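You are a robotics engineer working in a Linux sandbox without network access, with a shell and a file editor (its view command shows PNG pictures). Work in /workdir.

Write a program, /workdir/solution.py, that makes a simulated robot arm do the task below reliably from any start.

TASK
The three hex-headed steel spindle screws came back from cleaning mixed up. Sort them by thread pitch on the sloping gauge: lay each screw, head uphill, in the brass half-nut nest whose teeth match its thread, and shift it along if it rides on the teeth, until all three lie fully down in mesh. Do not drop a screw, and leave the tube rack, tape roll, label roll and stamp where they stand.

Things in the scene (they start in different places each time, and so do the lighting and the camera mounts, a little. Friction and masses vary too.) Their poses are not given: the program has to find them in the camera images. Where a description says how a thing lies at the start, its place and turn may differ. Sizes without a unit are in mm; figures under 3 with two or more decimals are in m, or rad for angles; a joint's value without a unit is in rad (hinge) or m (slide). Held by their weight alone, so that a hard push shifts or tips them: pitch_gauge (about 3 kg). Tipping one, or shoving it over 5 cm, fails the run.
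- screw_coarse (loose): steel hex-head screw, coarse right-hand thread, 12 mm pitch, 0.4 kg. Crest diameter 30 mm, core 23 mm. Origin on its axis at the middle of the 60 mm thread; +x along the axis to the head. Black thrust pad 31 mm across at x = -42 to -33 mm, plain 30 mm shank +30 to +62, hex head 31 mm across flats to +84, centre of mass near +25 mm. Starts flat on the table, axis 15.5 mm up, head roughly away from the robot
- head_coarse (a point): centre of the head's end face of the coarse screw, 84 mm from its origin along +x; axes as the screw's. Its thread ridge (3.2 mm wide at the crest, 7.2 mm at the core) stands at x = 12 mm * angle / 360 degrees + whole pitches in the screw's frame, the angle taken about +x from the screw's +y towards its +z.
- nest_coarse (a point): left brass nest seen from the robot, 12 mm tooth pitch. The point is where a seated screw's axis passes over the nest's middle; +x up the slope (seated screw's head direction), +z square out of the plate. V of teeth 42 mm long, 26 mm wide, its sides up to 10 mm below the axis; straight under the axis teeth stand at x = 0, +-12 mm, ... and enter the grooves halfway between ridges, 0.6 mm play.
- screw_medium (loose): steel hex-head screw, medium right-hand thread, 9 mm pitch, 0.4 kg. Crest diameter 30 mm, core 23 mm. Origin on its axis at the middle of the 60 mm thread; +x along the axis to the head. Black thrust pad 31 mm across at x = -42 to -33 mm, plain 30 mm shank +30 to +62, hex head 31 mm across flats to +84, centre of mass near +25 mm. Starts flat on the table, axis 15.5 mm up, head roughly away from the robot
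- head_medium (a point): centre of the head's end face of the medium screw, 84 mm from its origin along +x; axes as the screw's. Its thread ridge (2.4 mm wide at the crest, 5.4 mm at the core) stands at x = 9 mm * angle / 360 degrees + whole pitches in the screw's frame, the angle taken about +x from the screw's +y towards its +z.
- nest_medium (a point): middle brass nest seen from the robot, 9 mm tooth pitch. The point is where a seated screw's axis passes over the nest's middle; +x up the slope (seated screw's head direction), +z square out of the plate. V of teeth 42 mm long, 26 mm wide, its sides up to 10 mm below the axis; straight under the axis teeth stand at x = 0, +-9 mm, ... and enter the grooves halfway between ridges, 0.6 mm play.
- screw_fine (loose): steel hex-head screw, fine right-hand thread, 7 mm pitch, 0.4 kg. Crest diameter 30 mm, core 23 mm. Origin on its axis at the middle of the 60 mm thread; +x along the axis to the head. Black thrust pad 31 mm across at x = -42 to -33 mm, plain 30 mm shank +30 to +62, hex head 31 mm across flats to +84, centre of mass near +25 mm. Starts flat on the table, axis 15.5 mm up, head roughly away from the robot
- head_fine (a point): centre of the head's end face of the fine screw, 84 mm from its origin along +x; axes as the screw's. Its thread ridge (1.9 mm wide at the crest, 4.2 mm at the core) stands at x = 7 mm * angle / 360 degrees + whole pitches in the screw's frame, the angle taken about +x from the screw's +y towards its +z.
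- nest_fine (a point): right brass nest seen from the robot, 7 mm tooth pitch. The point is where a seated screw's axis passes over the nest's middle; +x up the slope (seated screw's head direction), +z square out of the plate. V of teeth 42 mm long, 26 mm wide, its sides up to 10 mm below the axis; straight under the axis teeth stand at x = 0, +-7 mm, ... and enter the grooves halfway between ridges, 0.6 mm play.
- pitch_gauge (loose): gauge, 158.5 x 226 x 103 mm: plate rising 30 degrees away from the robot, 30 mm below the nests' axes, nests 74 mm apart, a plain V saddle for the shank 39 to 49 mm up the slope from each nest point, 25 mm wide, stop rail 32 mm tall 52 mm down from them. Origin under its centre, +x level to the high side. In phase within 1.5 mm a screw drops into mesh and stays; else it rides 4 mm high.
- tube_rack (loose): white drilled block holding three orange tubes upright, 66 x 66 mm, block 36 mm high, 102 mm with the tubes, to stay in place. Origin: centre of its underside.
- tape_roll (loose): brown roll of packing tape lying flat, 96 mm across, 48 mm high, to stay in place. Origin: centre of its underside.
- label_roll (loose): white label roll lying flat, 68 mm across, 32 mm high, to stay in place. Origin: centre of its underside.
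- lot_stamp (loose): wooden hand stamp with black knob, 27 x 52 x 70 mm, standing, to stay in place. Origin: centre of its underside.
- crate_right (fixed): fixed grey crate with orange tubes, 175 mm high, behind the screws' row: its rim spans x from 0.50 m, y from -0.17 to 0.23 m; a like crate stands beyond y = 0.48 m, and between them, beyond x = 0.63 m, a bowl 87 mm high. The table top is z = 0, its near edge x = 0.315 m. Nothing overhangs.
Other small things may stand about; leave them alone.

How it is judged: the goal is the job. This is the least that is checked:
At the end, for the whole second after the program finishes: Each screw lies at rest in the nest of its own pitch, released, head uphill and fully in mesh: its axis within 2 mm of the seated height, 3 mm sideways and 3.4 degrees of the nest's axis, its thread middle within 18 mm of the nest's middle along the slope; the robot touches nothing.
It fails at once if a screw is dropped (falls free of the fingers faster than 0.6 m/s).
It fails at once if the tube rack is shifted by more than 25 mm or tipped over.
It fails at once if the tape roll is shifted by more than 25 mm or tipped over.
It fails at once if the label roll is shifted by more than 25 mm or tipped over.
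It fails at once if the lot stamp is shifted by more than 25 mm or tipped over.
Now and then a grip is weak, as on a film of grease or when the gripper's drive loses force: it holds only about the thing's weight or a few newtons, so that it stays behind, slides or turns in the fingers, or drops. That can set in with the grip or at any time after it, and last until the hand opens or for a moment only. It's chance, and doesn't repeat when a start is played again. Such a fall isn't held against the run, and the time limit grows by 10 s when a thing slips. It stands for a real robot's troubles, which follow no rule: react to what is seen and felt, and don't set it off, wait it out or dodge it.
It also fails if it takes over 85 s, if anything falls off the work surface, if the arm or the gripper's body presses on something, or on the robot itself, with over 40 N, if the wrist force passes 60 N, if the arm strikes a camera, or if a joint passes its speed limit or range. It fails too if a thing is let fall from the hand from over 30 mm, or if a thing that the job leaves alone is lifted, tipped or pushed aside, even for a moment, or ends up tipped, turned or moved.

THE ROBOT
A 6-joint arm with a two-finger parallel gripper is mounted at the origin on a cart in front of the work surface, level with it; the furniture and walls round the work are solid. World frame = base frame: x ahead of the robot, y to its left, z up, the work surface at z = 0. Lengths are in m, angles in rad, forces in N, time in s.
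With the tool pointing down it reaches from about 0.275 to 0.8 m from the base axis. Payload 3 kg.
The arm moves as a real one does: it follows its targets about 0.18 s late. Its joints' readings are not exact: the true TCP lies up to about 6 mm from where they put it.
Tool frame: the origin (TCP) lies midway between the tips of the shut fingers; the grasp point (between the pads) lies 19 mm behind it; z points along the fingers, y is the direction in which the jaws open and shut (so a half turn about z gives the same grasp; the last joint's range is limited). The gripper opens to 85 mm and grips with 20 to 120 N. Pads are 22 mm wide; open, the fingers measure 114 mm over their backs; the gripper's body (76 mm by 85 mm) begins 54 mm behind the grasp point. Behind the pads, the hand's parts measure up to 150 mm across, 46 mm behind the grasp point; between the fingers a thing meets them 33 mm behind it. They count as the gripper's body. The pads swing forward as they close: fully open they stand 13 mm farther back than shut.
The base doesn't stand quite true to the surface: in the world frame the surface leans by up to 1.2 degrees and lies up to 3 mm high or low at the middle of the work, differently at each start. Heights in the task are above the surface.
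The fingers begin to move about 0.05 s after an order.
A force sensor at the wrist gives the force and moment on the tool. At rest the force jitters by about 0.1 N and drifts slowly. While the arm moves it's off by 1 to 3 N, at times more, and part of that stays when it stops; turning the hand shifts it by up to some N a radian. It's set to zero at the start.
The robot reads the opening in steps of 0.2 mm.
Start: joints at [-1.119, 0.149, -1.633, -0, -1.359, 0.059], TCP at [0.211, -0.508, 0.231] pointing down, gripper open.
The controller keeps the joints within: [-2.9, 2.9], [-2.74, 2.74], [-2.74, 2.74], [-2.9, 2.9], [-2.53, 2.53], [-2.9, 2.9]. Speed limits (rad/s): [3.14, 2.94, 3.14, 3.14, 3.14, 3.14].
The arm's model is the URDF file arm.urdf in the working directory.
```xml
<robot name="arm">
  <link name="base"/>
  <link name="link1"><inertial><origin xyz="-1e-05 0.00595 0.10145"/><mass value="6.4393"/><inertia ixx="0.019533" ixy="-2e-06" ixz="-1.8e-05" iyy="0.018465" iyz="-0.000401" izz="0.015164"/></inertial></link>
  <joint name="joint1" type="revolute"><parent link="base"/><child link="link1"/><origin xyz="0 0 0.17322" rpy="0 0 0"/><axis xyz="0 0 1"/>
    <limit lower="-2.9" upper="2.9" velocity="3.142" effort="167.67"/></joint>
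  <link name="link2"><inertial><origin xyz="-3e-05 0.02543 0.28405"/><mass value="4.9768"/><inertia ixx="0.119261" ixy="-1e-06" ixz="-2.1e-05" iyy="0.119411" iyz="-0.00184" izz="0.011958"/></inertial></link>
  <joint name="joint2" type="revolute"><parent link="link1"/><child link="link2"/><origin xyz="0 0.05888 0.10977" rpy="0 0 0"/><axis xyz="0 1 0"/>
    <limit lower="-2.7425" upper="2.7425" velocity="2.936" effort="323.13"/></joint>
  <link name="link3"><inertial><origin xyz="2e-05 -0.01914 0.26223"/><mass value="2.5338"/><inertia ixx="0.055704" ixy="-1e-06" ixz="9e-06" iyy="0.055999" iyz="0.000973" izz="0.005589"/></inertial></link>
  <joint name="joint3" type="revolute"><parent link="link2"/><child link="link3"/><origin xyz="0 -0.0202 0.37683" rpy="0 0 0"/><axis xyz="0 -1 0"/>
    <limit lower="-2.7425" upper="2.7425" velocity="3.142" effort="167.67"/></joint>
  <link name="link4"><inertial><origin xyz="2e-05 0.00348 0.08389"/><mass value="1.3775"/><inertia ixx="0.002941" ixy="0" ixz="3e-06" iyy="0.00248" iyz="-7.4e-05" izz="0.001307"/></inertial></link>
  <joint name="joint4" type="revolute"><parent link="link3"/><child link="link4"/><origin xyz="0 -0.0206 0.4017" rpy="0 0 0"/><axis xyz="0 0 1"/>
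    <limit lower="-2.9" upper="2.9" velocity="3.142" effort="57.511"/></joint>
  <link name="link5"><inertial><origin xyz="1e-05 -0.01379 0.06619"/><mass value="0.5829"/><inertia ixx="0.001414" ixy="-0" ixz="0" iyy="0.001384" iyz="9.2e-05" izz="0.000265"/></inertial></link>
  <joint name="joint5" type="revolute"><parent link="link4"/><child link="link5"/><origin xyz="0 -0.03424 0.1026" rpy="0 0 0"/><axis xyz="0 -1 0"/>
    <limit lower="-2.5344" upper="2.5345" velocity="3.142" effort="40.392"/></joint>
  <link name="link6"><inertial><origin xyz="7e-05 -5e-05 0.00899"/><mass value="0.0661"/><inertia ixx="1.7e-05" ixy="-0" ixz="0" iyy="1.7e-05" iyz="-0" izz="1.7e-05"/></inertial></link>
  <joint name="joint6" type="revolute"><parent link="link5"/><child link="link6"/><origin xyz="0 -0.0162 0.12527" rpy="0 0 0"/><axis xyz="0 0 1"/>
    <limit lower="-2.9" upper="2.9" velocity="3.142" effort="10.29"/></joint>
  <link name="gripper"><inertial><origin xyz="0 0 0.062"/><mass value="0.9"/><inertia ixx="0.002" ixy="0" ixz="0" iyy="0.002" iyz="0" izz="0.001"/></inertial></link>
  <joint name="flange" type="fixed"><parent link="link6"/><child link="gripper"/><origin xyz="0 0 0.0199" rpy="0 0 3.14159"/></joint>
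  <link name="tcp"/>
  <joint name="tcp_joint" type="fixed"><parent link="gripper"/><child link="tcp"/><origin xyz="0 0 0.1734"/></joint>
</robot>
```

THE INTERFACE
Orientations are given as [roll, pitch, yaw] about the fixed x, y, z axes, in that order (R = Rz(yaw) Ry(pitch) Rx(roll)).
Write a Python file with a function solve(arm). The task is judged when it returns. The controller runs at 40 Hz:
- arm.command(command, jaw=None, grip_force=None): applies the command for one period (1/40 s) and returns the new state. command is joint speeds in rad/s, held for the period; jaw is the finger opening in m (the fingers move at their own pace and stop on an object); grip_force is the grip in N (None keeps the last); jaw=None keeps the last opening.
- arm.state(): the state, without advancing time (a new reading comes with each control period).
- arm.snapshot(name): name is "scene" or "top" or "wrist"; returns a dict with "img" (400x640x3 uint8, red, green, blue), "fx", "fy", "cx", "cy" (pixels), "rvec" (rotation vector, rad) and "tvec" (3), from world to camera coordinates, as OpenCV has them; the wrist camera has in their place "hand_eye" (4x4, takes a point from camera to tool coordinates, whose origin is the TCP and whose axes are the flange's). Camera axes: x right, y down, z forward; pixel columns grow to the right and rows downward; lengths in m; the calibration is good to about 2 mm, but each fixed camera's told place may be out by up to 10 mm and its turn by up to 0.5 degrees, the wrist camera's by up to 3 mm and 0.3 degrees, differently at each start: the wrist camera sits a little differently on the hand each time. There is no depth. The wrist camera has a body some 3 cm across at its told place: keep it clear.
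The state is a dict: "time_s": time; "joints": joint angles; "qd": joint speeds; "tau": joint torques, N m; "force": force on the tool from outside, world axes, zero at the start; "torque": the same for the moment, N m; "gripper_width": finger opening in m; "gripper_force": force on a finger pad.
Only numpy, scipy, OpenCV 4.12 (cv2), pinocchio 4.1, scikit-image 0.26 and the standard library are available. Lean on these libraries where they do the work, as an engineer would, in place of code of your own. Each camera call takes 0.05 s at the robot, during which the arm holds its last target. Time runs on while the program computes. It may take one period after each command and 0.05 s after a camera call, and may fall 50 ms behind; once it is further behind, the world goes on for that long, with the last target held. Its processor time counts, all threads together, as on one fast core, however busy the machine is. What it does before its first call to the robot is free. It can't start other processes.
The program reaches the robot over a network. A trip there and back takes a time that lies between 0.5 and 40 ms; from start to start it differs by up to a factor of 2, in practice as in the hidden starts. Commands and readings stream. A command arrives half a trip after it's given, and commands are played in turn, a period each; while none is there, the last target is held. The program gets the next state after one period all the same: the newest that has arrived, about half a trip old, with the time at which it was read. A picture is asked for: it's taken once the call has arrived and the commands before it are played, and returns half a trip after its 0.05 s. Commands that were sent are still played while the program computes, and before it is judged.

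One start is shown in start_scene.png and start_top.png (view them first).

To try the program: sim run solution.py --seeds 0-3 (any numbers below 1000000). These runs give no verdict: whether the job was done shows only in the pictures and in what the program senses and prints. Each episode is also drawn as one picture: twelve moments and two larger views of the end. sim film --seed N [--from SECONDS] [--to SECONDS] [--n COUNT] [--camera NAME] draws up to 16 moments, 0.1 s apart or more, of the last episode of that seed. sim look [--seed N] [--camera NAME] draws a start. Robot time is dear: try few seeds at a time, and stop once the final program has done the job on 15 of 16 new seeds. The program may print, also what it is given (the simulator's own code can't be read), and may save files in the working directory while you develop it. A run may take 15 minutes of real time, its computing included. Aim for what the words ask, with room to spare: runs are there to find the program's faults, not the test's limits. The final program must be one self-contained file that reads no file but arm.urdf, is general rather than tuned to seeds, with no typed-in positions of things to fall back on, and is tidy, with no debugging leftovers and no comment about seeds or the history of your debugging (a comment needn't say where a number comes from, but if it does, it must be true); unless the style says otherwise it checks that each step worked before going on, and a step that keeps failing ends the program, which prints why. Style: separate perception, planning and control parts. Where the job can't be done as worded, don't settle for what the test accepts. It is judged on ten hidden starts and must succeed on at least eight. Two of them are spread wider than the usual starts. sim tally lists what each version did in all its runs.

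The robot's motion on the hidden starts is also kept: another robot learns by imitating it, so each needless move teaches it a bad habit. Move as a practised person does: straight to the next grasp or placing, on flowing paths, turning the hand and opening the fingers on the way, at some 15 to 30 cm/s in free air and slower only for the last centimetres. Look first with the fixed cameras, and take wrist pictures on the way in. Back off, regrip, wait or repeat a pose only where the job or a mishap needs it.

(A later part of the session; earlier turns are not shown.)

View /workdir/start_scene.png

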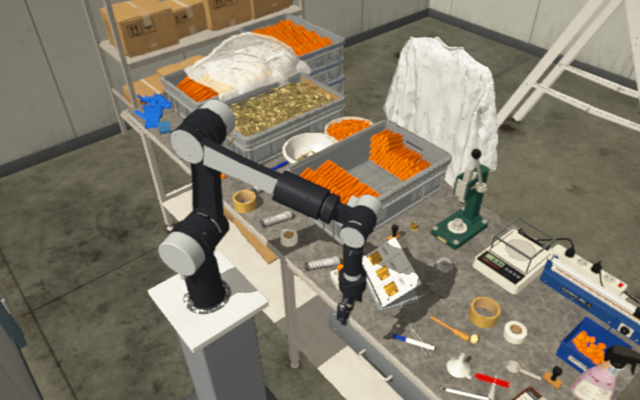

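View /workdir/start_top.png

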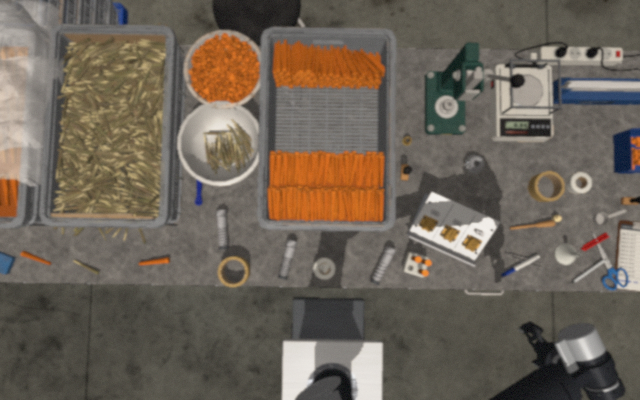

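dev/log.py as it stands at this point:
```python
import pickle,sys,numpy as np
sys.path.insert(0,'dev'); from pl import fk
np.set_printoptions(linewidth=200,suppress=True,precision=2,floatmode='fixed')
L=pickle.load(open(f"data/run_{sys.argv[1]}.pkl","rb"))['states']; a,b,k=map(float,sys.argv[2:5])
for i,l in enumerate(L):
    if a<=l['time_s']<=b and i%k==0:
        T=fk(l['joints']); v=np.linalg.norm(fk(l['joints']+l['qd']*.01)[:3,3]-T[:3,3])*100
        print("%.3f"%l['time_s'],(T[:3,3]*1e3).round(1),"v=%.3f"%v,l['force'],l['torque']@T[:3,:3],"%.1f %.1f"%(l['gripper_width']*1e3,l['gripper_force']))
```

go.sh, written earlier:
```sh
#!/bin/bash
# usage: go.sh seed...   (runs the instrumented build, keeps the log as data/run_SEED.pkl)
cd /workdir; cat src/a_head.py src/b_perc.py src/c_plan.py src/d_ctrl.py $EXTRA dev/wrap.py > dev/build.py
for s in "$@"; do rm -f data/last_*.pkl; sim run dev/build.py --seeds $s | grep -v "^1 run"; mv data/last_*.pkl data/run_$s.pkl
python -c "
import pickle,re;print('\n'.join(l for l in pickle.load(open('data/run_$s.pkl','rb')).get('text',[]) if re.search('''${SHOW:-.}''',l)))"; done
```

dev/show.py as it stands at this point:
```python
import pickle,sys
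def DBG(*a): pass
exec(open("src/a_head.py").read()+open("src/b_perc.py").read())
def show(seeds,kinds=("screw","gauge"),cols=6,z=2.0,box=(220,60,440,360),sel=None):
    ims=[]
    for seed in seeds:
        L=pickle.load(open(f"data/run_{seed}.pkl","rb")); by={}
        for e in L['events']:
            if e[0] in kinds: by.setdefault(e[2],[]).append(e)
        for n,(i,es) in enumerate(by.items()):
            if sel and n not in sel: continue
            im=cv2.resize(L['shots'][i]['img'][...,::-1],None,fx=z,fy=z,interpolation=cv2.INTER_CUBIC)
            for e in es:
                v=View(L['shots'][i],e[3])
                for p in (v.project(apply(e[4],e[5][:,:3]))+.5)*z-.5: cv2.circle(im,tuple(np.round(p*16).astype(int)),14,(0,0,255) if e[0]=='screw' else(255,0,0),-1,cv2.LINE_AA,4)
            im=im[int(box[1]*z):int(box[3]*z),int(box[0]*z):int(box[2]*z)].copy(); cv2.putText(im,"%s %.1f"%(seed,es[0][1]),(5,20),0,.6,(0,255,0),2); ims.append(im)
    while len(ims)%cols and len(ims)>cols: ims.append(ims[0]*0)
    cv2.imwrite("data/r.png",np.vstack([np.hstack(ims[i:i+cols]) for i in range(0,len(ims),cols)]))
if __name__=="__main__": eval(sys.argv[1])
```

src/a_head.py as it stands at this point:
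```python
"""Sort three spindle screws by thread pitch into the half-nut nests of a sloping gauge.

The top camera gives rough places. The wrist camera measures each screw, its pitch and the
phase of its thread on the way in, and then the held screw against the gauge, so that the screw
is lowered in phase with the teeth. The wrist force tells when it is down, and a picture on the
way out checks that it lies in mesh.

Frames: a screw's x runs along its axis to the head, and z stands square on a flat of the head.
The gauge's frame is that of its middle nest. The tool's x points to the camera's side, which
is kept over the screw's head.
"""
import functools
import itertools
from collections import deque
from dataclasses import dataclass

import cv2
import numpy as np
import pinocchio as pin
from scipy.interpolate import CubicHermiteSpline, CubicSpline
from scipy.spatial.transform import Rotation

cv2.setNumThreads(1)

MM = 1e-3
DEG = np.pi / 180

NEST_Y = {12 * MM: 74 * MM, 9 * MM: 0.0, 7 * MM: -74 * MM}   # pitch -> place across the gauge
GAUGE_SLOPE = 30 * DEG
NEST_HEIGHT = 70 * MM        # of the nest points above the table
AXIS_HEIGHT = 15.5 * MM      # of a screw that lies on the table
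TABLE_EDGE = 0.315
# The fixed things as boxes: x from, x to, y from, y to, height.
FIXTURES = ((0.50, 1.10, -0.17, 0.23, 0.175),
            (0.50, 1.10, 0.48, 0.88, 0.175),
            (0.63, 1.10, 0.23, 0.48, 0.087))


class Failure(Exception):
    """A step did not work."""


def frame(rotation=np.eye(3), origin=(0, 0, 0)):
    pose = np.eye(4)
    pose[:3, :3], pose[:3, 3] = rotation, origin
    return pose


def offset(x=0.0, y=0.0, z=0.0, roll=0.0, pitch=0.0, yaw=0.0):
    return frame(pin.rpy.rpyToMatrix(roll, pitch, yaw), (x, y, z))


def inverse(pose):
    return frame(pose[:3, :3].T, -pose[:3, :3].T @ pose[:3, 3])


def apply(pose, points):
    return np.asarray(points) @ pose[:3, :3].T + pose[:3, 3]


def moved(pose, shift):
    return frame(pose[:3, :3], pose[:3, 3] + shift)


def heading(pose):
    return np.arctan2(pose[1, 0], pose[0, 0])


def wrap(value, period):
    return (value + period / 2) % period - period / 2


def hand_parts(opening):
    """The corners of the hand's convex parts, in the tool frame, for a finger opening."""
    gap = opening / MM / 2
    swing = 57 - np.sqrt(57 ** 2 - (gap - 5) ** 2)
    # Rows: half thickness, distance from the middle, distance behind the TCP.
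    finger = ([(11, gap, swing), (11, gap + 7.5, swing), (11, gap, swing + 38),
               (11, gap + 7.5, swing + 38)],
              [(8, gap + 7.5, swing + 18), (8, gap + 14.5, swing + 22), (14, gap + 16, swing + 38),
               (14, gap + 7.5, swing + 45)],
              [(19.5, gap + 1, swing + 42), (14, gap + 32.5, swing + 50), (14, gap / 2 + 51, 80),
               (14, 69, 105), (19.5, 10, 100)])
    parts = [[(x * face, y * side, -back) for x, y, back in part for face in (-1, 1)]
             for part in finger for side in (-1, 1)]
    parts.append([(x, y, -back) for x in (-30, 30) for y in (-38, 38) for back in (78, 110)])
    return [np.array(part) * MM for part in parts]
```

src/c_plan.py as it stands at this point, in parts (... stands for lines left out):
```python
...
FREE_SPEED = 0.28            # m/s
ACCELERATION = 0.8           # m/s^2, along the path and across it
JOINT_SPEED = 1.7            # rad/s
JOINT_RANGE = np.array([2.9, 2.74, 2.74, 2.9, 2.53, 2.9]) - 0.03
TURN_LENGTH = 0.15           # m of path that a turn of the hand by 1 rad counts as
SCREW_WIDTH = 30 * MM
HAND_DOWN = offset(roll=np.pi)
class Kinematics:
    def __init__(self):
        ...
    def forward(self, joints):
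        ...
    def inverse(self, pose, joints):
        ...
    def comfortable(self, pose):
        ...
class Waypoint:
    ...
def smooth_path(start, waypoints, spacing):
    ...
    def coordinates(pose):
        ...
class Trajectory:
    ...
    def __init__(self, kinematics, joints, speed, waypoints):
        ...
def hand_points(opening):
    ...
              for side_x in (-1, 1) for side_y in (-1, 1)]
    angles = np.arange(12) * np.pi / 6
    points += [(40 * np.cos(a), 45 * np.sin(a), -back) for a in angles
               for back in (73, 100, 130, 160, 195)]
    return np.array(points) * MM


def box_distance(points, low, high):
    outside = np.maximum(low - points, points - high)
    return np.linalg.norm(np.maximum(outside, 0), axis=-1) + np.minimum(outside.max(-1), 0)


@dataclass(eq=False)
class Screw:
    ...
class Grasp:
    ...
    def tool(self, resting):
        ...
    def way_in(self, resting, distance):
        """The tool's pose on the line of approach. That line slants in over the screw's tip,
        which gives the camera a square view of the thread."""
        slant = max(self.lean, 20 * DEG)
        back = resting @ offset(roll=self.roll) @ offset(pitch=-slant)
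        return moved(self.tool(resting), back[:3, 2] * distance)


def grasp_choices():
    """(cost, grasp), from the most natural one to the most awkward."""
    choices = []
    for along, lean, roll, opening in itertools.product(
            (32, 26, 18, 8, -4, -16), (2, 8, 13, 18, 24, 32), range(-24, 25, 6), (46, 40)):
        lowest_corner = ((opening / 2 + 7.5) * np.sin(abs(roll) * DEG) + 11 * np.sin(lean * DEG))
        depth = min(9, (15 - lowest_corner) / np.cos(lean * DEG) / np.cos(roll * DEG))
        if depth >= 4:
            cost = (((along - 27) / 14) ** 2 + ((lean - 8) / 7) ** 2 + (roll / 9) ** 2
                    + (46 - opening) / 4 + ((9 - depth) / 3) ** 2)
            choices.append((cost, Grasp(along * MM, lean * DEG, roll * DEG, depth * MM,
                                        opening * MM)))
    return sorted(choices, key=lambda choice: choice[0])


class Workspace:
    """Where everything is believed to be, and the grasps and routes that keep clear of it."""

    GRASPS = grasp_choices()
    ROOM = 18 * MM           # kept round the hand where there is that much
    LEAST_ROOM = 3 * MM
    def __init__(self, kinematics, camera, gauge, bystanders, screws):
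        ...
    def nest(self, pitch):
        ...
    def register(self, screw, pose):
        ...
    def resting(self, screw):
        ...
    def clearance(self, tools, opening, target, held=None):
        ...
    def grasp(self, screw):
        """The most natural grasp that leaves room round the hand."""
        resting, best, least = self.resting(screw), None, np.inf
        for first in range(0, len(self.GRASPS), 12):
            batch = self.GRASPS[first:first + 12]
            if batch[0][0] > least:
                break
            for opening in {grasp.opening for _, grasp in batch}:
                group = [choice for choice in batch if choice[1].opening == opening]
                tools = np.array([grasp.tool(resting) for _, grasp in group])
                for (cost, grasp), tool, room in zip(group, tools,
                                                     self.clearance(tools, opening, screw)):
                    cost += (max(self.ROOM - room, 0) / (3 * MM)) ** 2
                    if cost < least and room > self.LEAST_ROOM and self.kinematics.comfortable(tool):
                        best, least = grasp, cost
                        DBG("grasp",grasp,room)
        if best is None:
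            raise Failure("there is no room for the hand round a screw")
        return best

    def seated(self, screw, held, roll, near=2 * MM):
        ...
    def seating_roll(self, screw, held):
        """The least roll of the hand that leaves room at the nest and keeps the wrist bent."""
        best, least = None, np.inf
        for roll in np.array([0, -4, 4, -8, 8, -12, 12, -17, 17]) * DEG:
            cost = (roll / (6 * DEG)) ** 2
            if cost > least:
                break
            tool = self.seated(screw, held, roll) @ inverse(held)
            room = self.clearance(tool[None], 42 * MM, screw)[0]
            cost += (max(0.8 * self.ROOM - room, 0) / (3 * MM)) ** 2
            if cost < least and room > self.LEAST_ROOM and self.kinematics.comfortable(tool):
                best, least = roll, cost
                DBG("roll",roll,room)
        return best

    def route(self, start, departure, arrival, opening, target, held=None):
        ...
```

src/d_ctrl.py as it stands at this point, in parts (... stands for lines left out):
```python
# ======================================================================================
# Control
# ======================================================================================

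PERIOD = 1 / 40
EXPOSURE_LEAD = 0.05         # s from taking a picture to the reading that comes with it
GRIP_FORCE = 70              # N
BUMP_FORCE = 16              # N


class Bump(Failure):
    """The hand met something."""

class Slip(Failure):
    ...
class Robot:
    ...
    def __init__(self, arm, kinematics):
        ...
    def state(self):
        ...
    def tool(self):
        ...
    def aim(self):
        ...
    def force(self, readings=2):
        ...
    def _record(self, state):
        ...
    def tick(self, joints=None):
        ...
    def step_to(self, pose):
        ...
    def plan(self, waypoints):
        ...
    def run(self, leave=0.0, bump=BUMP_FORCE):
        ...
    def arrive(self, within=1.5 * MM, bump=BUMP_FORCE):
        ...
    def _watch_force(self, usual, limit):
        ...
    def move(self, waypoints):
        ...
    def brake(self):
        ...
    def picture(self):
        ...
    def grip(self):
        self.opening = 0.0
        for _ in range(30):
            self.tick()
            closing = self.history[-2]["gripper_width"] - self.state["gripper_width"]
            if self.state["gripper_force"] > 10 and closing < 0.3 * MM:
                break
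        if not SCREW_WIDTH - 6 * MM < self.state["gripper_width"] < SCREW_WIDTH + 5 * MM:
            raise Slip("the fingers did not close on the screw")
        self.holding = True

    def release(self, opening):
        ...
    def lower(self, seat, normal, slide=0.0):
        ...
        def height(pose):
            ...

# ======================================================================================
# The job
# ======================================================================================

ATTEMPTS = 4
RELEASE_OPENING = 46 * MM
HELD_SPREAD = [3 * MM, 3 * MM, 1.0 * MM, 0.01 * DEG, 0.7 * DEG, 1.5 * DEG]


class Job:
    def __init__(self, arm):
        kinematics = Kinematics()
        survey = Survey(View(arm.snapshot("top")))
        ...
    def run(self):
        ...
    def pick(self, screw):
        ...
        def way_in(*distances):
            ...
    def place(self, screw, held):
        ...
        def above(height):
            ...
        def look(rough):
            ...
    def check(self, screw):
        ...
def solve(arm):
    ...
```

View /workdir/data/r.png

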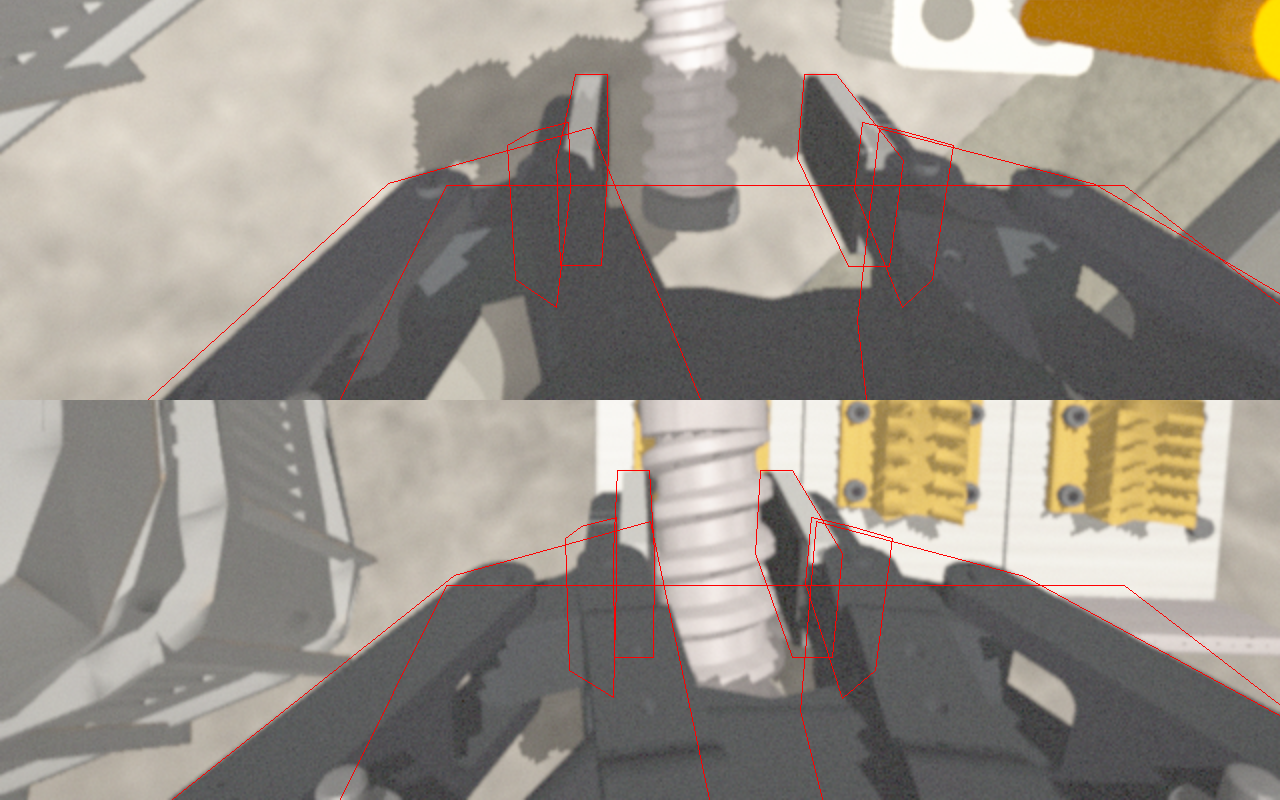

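```bash
cd /workdir; python - <<'E'
h=open("src/a_head.py").read()
h=h.replace("[(8, gap + 7.5, swing + 18), (8, gap + 14.5, swing + 22), (14, gap + 16, swing + 38),","[(7, gap + 7.5, swing + 8), (7, gap + 14.5, swing + 12), (14, gap + 16, swing + 38),")
h=h.replace("parts.append([(x, y, -back) for x in (-30, 30) for y in (-38, 38) for back in (78, 110)])","parts.append([(x * face, y, -back) for x, back in ((15, 73), (28, 100))\n                  for face in (-1, 1) for y in (-30, 30)])")
open("src/a_head.py","w").write(h)
p=open("src/c_plan.py").read()
a=p.index("    gap = opening / MM / 2"); b=p.index("def box_distance")
p=p[:a]+'''    body = [(thickness * np.cos(angle), 43 * np.sin(angle), -back)
            for angle in np.arange(12) * np.pi / 6
            for thickness, back in ((30, 85), (39, 103), (39, 130), (43, 160), (43, 195))]
    return np.vstack(hand_parts(opening) + [np.array(body) * MM])


'''+p[b:]
p=p.replace("22 * MM]","19 * MM]")
p=p.replace("(32, 26, 18, 8, -4, -16), (2, 8, 13, 18, 24, 32), range(-24, 25, 6), (46, 40)","(42, 36, 30, 18, 4, -14), (3, 8, 12, 16, 20, 26, 34), range(-24, 25, 4), (46, 40)")
p=p.replace("(((along - 27) / 14) ** 2 + ((lean - 8) / 7) ** 2","(((along - 39) / 7) ** 2 + ((lean - 9) / 7) ** 2")
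p=p.replace("ROOM = 18 * MM","ROOM = 16 * MM")
p=p.replace('''                        DBG("grasp",grasp,room)\n''','''                        _room=room\n''').replace("        return best\n\n    def seated",'''        DBG("grasp",best,_room)\n        return best\n\n    def seated''')
open("src/c_plan.py","w").write(p)
c=open("src/d_ctrl.py").read()
c=c.replace("HELD_SPREAD = [3 * MM, 3 * MM, 1.0 * MM, 0.01 * DEG, 0.7 * DEG, 1.5 * DEG]","HELD_SPREAD = [3 * MM, 3 * MM, 1.5 * MM, 2 * DEG, 1 * DEG, 1.5 * DEG]")
open("src/d_ctrl.py","w").write(c)
s=open("dev/show.py").read().replace("View(L['shots'][i],e[3])","View(L['shots'][i],e[3],L['shots'][i]['w'])"); open("dev/show.py","w").write(s)
E
time dev/go.sh 3;  python dev/show.py "show([3],z=1.7,box=(230,70,450,350),cols=5)"
```

View /workdir/data/r.png

```text
seed 3: ran (5.23 s, 0.09 s of it while the program computed)
  peaks (forces smoothed over 0.04 s; joint_speed as a share of its limit): {'wrist_N': 9.09, 'joint_speed': 0.26}
  printed:
    Stopped: the hand met something on its way.
seed 3 drawn, picture: /workdir/pics/film_9_3.png
  0.00 survey 0.83[ 393.2  451.4   15.5 |   0.0  -0.0  42.0] 0.82[ 407.2 -158.5   15.5 |   0.0   0.0 -42.0] 0.81[ 404.7  196.0   15.5 |   0.0  -0.0  28.0] G[ 491.2 -369.5   70.0 |   0.0 -30.0 -23.3]
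  0.00 grasp  x=30 lean=20 roll=-4 d=9.0 w=46 room=10.7
  0.00 route  1 0.015
  2.09 screw  [ 401.5 -147.6    3.4 |   0.0   0.1 -38.5] n=78 m=0.90
  2.09 waves  12:0.39@-0.38 9:0.07@-0.09 7:0.04@1.83
  2.09 grasp  x=30 lean=20 roll=-8 d=7.5 w=46 room=15.8
  2.58 screw  [ 401.9 -148.1    4.8 |   0.0   0.1 -37.9] n=64 m=0.91
  2.58 waves  12:0.29@-0.21 9:0.07@2.57 7:0.18@0.23
  3.59 grip   w=27.3 f=69 F=[-3.8  0.3  2.7] [ -27.1   -0.2  -17.3 | -172.0 -19.9   0.1]
  3.59 roll   0 room=21.4
  3.59 route  8 0.002

real	0m56.350s
user	0m0.676s
sys	0m0.110s
```

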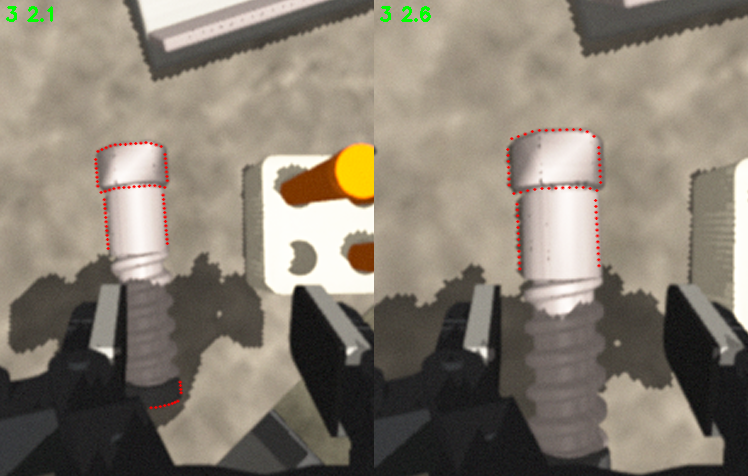

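```bash
cd /workdir; python dev/log.py 3 3.3 6 2; sim film --seed 3 --from 3.4 --to 5.2 --n 8 --camera wrist
```

```text
3.317 [ 425.40 -167.90   -2.00] v=0.019 [-0.47 -0.42 -0.68] [ 0.08 -0.24 -0.00] 46.0 0.0
3.367 [ 425.90 -168.30   -2.20] v=0.012 [-0.64 -0.21 -1.18] [ 0.09 -0.24 -0.00] 46.0 0.0
3.417 [ 426.40 -168.60   -2.20] v=0.009 [-0.71 -0.14 -0.75] [ 0.08 -0.24 -0.01] 46.0 0.0
3.467 [ 426.70 -168.80   -2.00] v=0.008 [-0.56 -0.10 -0.88] [ 0.08 -0.22 -0.01] 41.2 0.0
3.517 [ 427.00 -168.90   -1.90] v=0.005 [-0.37 -0.19 -0.71] [ 0.09 -0.23 -0.01] 34.0 0.0
3.567 [ 427.40 -169.00   -1.50] v=0.020 [-3.08  1.37 15.08] [-0.30  0.29  0.04] 27.3 69.6
3.617 [ 427.70 -169.10   -1.40] v=0.000 [-0.22  0.13 -2.09] [ 0.15 -0.24  0.00] 27.3 69.0
3.667 [ 427.80 -169.10   -1.40] v=0.001 [-0.48  0.29 -1.72] [ 0.15 -0.27  0.00] 27.3 68.9
3.717 [ 427.80 -169.10   -1.40] v=0.001 [-0.48  0.29 -1.67] [ 0.15 -0.28 -0.00] 27.3 68.9
3.767 [ 427.80 -169.10   -1.40] v=0.000 [-0.32  0.22 -1.78] [ 0.16 -0.27  0.00] 27.3 68.9
3.817 [ 427.60 -169.10   -1.20] v=0.017 [ 0.25  0.70 -6.59] [ 0.32 -0.55 -0.01] 27.3 69.2
3.867 [ 426.40 -169.20    0.30] v=0.065 [-0.46  0.31 -7.59] [ 0.27 -0.57 -0.02] 27.3 69.2
3.917 [ 424.80 -169.50    4.40] v=0.104 [-0.80  0.57 -5.90] [ 0.19 -0.61 -0.02] 27.3 69.2
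picture: /workdir/pics/part_0_3.png
```

```bash
cd /workdir; python - <<'E'
c=open("src/d_ctrl.py").read()
c=c.replace('''            closing = self.history[-2]["gripper_width"] - self.state["gripper_width"]
            if self.state["gripper_force"] > 10 and closing < 0.3 * MM:
                break
''','''            if all(state["gripper_force"] > 5 for state in list(self.history)[-4:]):
                break
''').replace("GRIP_FORCE = 70","GRIP_FORCE = 60")
open("src/d_ctrl.py","w").write(c)
p=open("src/c_plan.py").read()
p=p.replace("slant = max(self.lean, 20 * DEG)","slant = min(self.lean + 14 * DEG, 38 * DEG)")
open("src/c_plan.py","w").write(p)
E
time dev/go.sh 3;  python dev/show.py "show([3],z=1.7,box=(230,70,450,350),cols=5)"
```

View /workdir/data/r.png

```text
seed 3: ran (13.24 s, 0.1 s of it while the program computed)
  peaks (forces smoothed over 0.04 s; joint_speed as a share of its limit): {'wrist_N': 34.47, 'joint_speed': 0.54}
  printed:
    Stopped: the hand met something on its way.
seed 3 drawn, picture: /workdir/pics/film_10_3.png
  0.00 survey 0.83[ 393.2  451.4   15.5 |   0.0  -0.0  42.0] 0.82[ 407.2 -158.5   15.5 |   0.0   0.0 -42.0] 0.81[ 404.7  196.0   15.5 |   0.0  -0.0  28.0] G[ 491.2 -369.5   70.0 |   0.0 -30.0 -23.3]
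  0.00 grasp  x=30 lean=20 roll=-4 d=9.0 w=46 room=10.7
  0.00 route  1 0.011
  2.12 screw  [ 401.4 -147.9    3.1 |   0.0   0.1 -38.5] n=81 m=0.89
  2.12 waves  12:0.17@-0.85 9:0.13@-3.37 7:0.02@-3.24
  2.12 grasp  x=30 lean=20 roll=-8 d=7.5 w=46 room=15.8
  2.61 screw  [ 401.8 -148.5    4.1 |   0.0   0.1 -37.9] n=69 m=0.88
  2.61 waves  12:0.42@-0.06 9:0.01@2.15 7:0.09@1.36
  3.62 grip   w=27.7 f=59 F=[-0.4  0.  -1.7] [ -28.0    0.1  -16.6 | -172.0 -20.0   0.0]
  3.62 roll   0 room=22.4
  3.62 route  8 0.002
  5.75 screw  [ 483.9 -277.9  110.8 |   7.5 -30.3 -22.5] n=54 m=0.74
  5.75 waves  12:0.19@-2.00 9:0.22@1.30 7:0.14@3.16
  5.75 gauge  [ 487.2 -356.2   70.2 |   1.7 -30.4 -23.9] n=210 m=0.78
  5.75 held   [ -28.1    0.8  -17.8 | -171.5 -19.4  -0.4]
  6.23 screw  [ 504.7 -284.0   90.0 |  10.4 -30.6 -24.4] n=54 m=0.87
  6.23 waves  12:0.29@0.75 9:0.12@3.14 7:0.14@1.14
  6.23 gauge  [ 488.1 -356.5   70.4 |   1.7 -30.5 -23.8] n=190 m=0.77
  6.23 held   [ -28.1   -0.2  -18.0 | -171.5 -19.4   0.4]
  7.60 lower  8.313 11.175
  7.60 seat   h=-1.4 at [  -1.0    0.0   -1.4 |   8.5  -0.1  -0.1] wanted [  -2.4   -0.0   -0.0 |   8.5   0.0   0.0]
  8.38 gauge  [ 487.2 -355.9   71.6 |   1.7 -30.4 -24.1] n=249 m=0.83
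  8.38 screw  [ 514.3 -286.7   70.7 |  10.4 -31.0 -24.2] n=66 m=0.86
  8.38 check  [  -3.5    0.2   -1.2 |   8.6  -0.6  -0.1] p=12 ridge=-0.29 12:0.42@0.89 9:0.06@-4.25 7:0.07@-1.87
  8.38 grasp  x=36 lean=8 roll=4 d=9.0 w=46 room=15.8
  8.38 route  1 0.027
 10.65 screw  [ 401.8  203.4    4.2 |   0.0   0.3  25.7] n=81 m=0.81
 10.65 waves  12:0.11@2.79 9:0.49@0.05 7:0.00@-1.74
 10.65 grasp  x=36 lean=12 roll=4 d=9.0 w=46 room=14.6
 11.09 screw  [ 403.9  202.5    1.7 |   0.0   0.3  25.9] n=70 m=0.56
 11.09 waves  12:0.08@-2.89 9:0.60@-2.18 7:0.04@2.09

real	1m37.549s
user	0m0.699s
sys	0m0.128s
```

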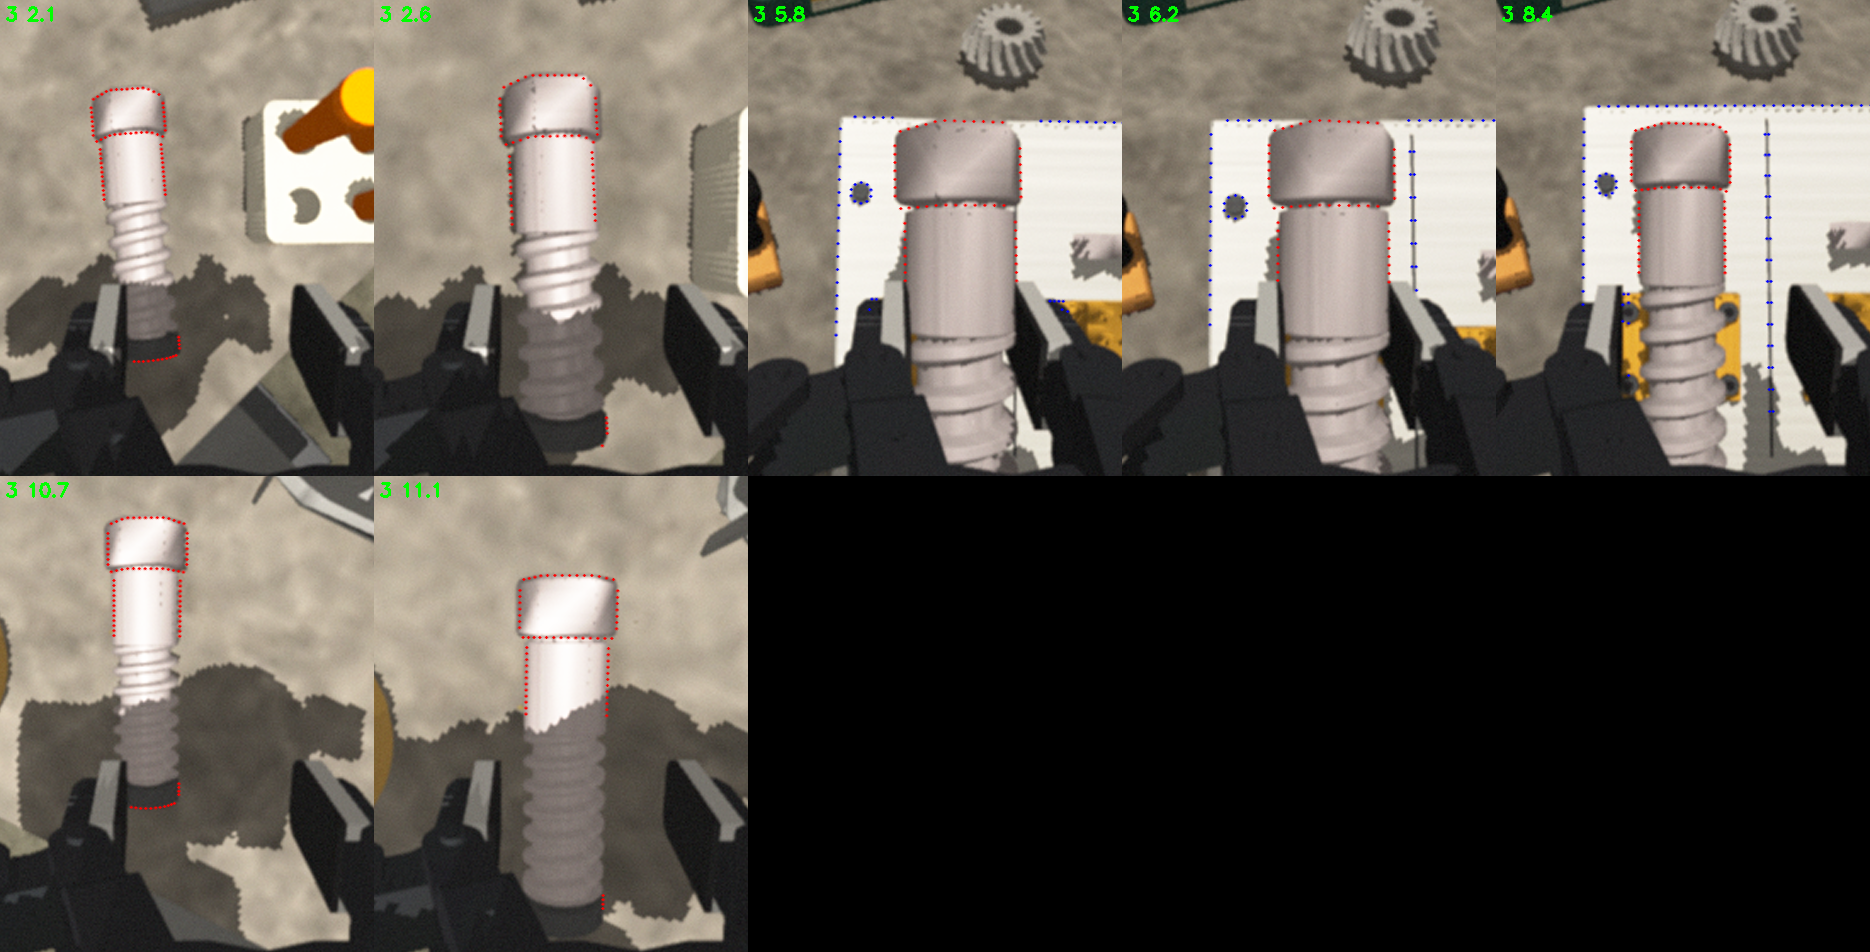

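```bash
cd /workdir; python dev/log.py 3 11.6 12.3 1;  python dev/log.py 3 6.2 8.0 2
cat > dev/t4.py <<'E'
from show import *
L=pickle.load(open("data/run_3.pkl","rb")); ims=[]
for e in L['events']:
    if e[0]!='screw': continue
    s=L['shots'][e[2]]; v=View(s,e[3],s['w']); p=e[4]
    up=apply(inverse(p),v.pose[:3,3]); 
    im=v.rectify(s['img'].astype('f4'),p,np.arange(-55,95,.2)*MM,np.arange(-24,24,.2)*MM)[::-1,::-1]
    sm=cv2.GaussianBlur(im,(0,0),2)+8; ch=np.log(sm)-np.log(sm).mean(2,keepdims=True)
    ims.append(np.vstack([im,np.clip(128+ch*900,0,255)])[...,::-1].astype('u1'))
cv2.imwrite("data/r.png",np.hstack(ims))
E
python dev/t4.py
```

View /workdir/data/r.png

```text
11.608 [430.50 214.20   2.30] v=0.067 [-1.13 -0.10 -1.11] [-0.05 -0.17  0.00] 46.0 0.0
11.633 [431.40 214.80   1.10] v=0.064 [-1.41 -0.63 -0.53] [-0.06 -0.16  0.00] 46.0 0.0
11.658 [432.30 215.50   0.00] v=0.061 [-1.07 -0.57 -0.71] [-0.05 -0.15  0.01] 46.0 0.0
11.683 [433.20 216.20  -0.90] v=0.058 [-1.18 -0.28 -0.97] [-0.05 -0.15  0.01] 46.0 0.0
11.708 [434.00 216.80  -1.90] v=0.055 [-1.34 -0.01 -0.30] [-0.06 -0.15  0.00] 46.0 0.0
11.733 [434.80 217.40  -2.80] v=0.051 [-0.98 -0.19 -0.95] [-0.05 -0.15  0.00] 46.0 0.0
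11.758 [435.50 217.90  -3.60] v=0.046 [-0.93 -0.32 -0.74] [-0.04 -0.15 -0.00] 46.0 0.0
11.783 [436.00 218.30  -4.50] v=0.039 [-1.49 -0.36 -0.77] [-0.05 -0.15 -0.00] 46.0 0.0
11.808 [436.40 218.60  -5.20] v=0.032 [-1.44 -0.12 -1.21] [-0.04 -0.15  0.00] 46.0 0.0
11.833 [436.60 218.80  -5.80] v=0.023 [-2.56 -1.42  1.34] [-0.20 -0.44  0.03] 46.0 1.2
11.858 [436.70 218.80  -6.20] v=0.012 [-7.22 -5.81 14.47] [-0.76 -1.13  0.12] 46.0 8.0
11.883 [436.80 218.90  -6.40] v=0.006 [-10.92  -8.59  24.00] [-1.06 -1.71  0.20] 46.0 12.6
11.908 [436.90 218.90  -6.50] v=0.003 [-14.82 -10.97  26.55] [-1.21 -2.48  0.30] 46.0 13.9
11.933 [436.90 218.90  -6.50] v=0.001 [-16.60 -11.95  27.38] [-1.25 -2.85  0.35] 46.0 14.3
6.233 [ 533.30 -296.80  100.80] v=0.057 [-0.90 -0.24 -5.27] [-0.02 -1.19 -0.00] 27.5 59.6
6.350 [ 536.30 -297.70   96.10] v=0.038 [-0.45  0.49 -6.45] [-0.02 -1.20  0.00] 27.5 59.6
6.400 [ 537.00 -298.00   94.70] v=0.026 [-0.32  0.32 -6.21] [-0.03 -1.22 -0.00] 27.5 59.6
6.450 [ 537.60 -298.30   93.70] v=0.020 [-0.59 -0.11 -5.63] [-0.03 -1.22  0.00] 27.5 59.6
6.500 [ 538.20 -298.50   93.00] v=0.018 [-0.62  0.21 -5.57] [-0.02 -1.20 -0.00] 27.5 59.6
6.550 [ 538.80 -298.80   92.50] v=0.018 [-0.71  0.23 -5.61] [-0.02 -1.20 -0.00] 27.5 59.6
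6.600 [ 539.40 -299.10   91.80] v=0.019 [-0.32  0.27 -5.06] [-0.01 -1.19  0.01] 27.5 59.6
6.650 [ 539.90 -299.40   91.20] v=0.017 [-0.39  0.42 -5.48] [-0.01 -1.19  0.00] 27.5 59.6
6.700 [ 540.40 -299.60   90.50] v=0.018 [-0.64  0.19 -5.42] [-0.02 -1.20  0.01] 27.5 59.6
6.750 [ 541.00 -299.70   89.70] v=0.021 [-0.30  0.28 -5.39] [-0.01 -1.20 -0.00] 27.5 59.6
6.800 [ 541.50 -299.70   88.70] v=0.024 [-0.69 -0.07 -5.85] [-0.01 -1.21 -0.00] 27.5 59.6
6.850 [ 542.00 -299.80   87.50] v=0.025 [-0.91  0.00 -6.01] [-0.02 -1.20  0.00] 27.5 59.6
6.900 [ 542.40 -300.00   86.40] v=0.023 [-0.46  0.10 -6.06] [-0.01 -1.20  0.00] 27.5 59.6
6.950 [ 542.70 -300.10   85.40] v=0.021 [-0.68 -0.00 -6.06] [-0.02 -1.20  0.01] 27.5 59.6
7.000 [ 543.00 -300.10   84.50] v=0.017 [-0.47 -0.22 -5.51] [-0.03 -1.20  0.01] 27.5 59.6
7.050 [ 543.30 -300.20   83.80] v=0.014 [-0.36 -0.23 -5.69] [-0.02 -1.21  0.01] 27.5 59.6
7.100 [ 543.60 -300.30   83.20] v=0.011 [-0.50 -0.30 -5.75] [-0.03 -1.20  0.01] 27.5 59.6
7.150 [ 543.80 -300.40   82.80] v=0.009 [-0.22 -0.19 -6.10] [-0.02 -1.20  0.00] 27.5 59.6
7.200 [ 544.10 -300.50   82.40] v=0.009 [-0.28 -0.12 -5.70] [-0.01 -1.20 -0.00] 27.5 59.6
7.250 [ 544.30 -300.50   82.00] v=0.008 [-0.10 -0.22 -5.78] [-0.03 -1.19  0.00] 27.5 59.6
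7.300 [ 544.50 -300.60   81.70] v=0.008 [-0.51 -0.14 -5.96] [-0.02 -1.20 -0.00] 27.5 59.6
7.350 [ 544.80 -300.70   81.40] v=0.008 [-0.70 -0.15 -5.91] [-0.02 -1.20  0.00] 27.5 59.6
7.400 [ 545.00 -300.70   81.00] v=0.008 [-0.68 -0.06 -5.95] [-0.01 -1.20  0.01] 27.5 59.6
7.450 [ 545.20 -300.70   80.70] v=0.009 [-2.13  1.73 -3.41] [ 0.20 -1.07 -0.00] 27.5 59.9
7.500 [ 545.60 -300.70   80.60] v=0.008 [-8.44  3.44  4.45] [-0.00 -0.74  0.07] 27.5 61.0
7.550 [ 545.90 -300.90   80.60] v=0.007 [-6.88  3.68  3.33] [ 0.14 -0.74  0.11] 27.5 60.9
7.600 [ 546.10 -301.00   80.60] v=0.001 [-6.78  3.54  3.44] [ 0.14 -0.77  0.10] 27.5 60.9
7.708 [ 546.10 -301.00   80.60] v=0.001 [-6.90  3.65  3.36] [ 0.15 -0.79  0.10] 27.5 60.9
7.758 [ 546.10 -301.10   80.70] v=0.010 [-0.37 -0.60 -0.16] [-0.03 -0.46  0.00] 32.4 0.0
7.808 [ 546.20 -301.10   80.80] v=0.002 [-0.48 -0.34 -0.40] [-0.01 -0.50 -0.00] 39.6 0.0
7.858 [ 546.20 -301.10   80.80] v=0.001 [-0.52 -0.06 -0.77] [ 0.00 -0.52 -0.00] 45.6 0.0
7.908 [ 546.20 -301.10   80.70] v=0.000 [-0.44 -0.23 -0.90] [-0.01 -0.52  0.00] 46.0 0.0
7.958 [ 546.20 -301.10   80.70] v=0.001 [-0.57 -0.18 -0.80] [-0.02 -0.52 -0.01] 46.0 0.0
```

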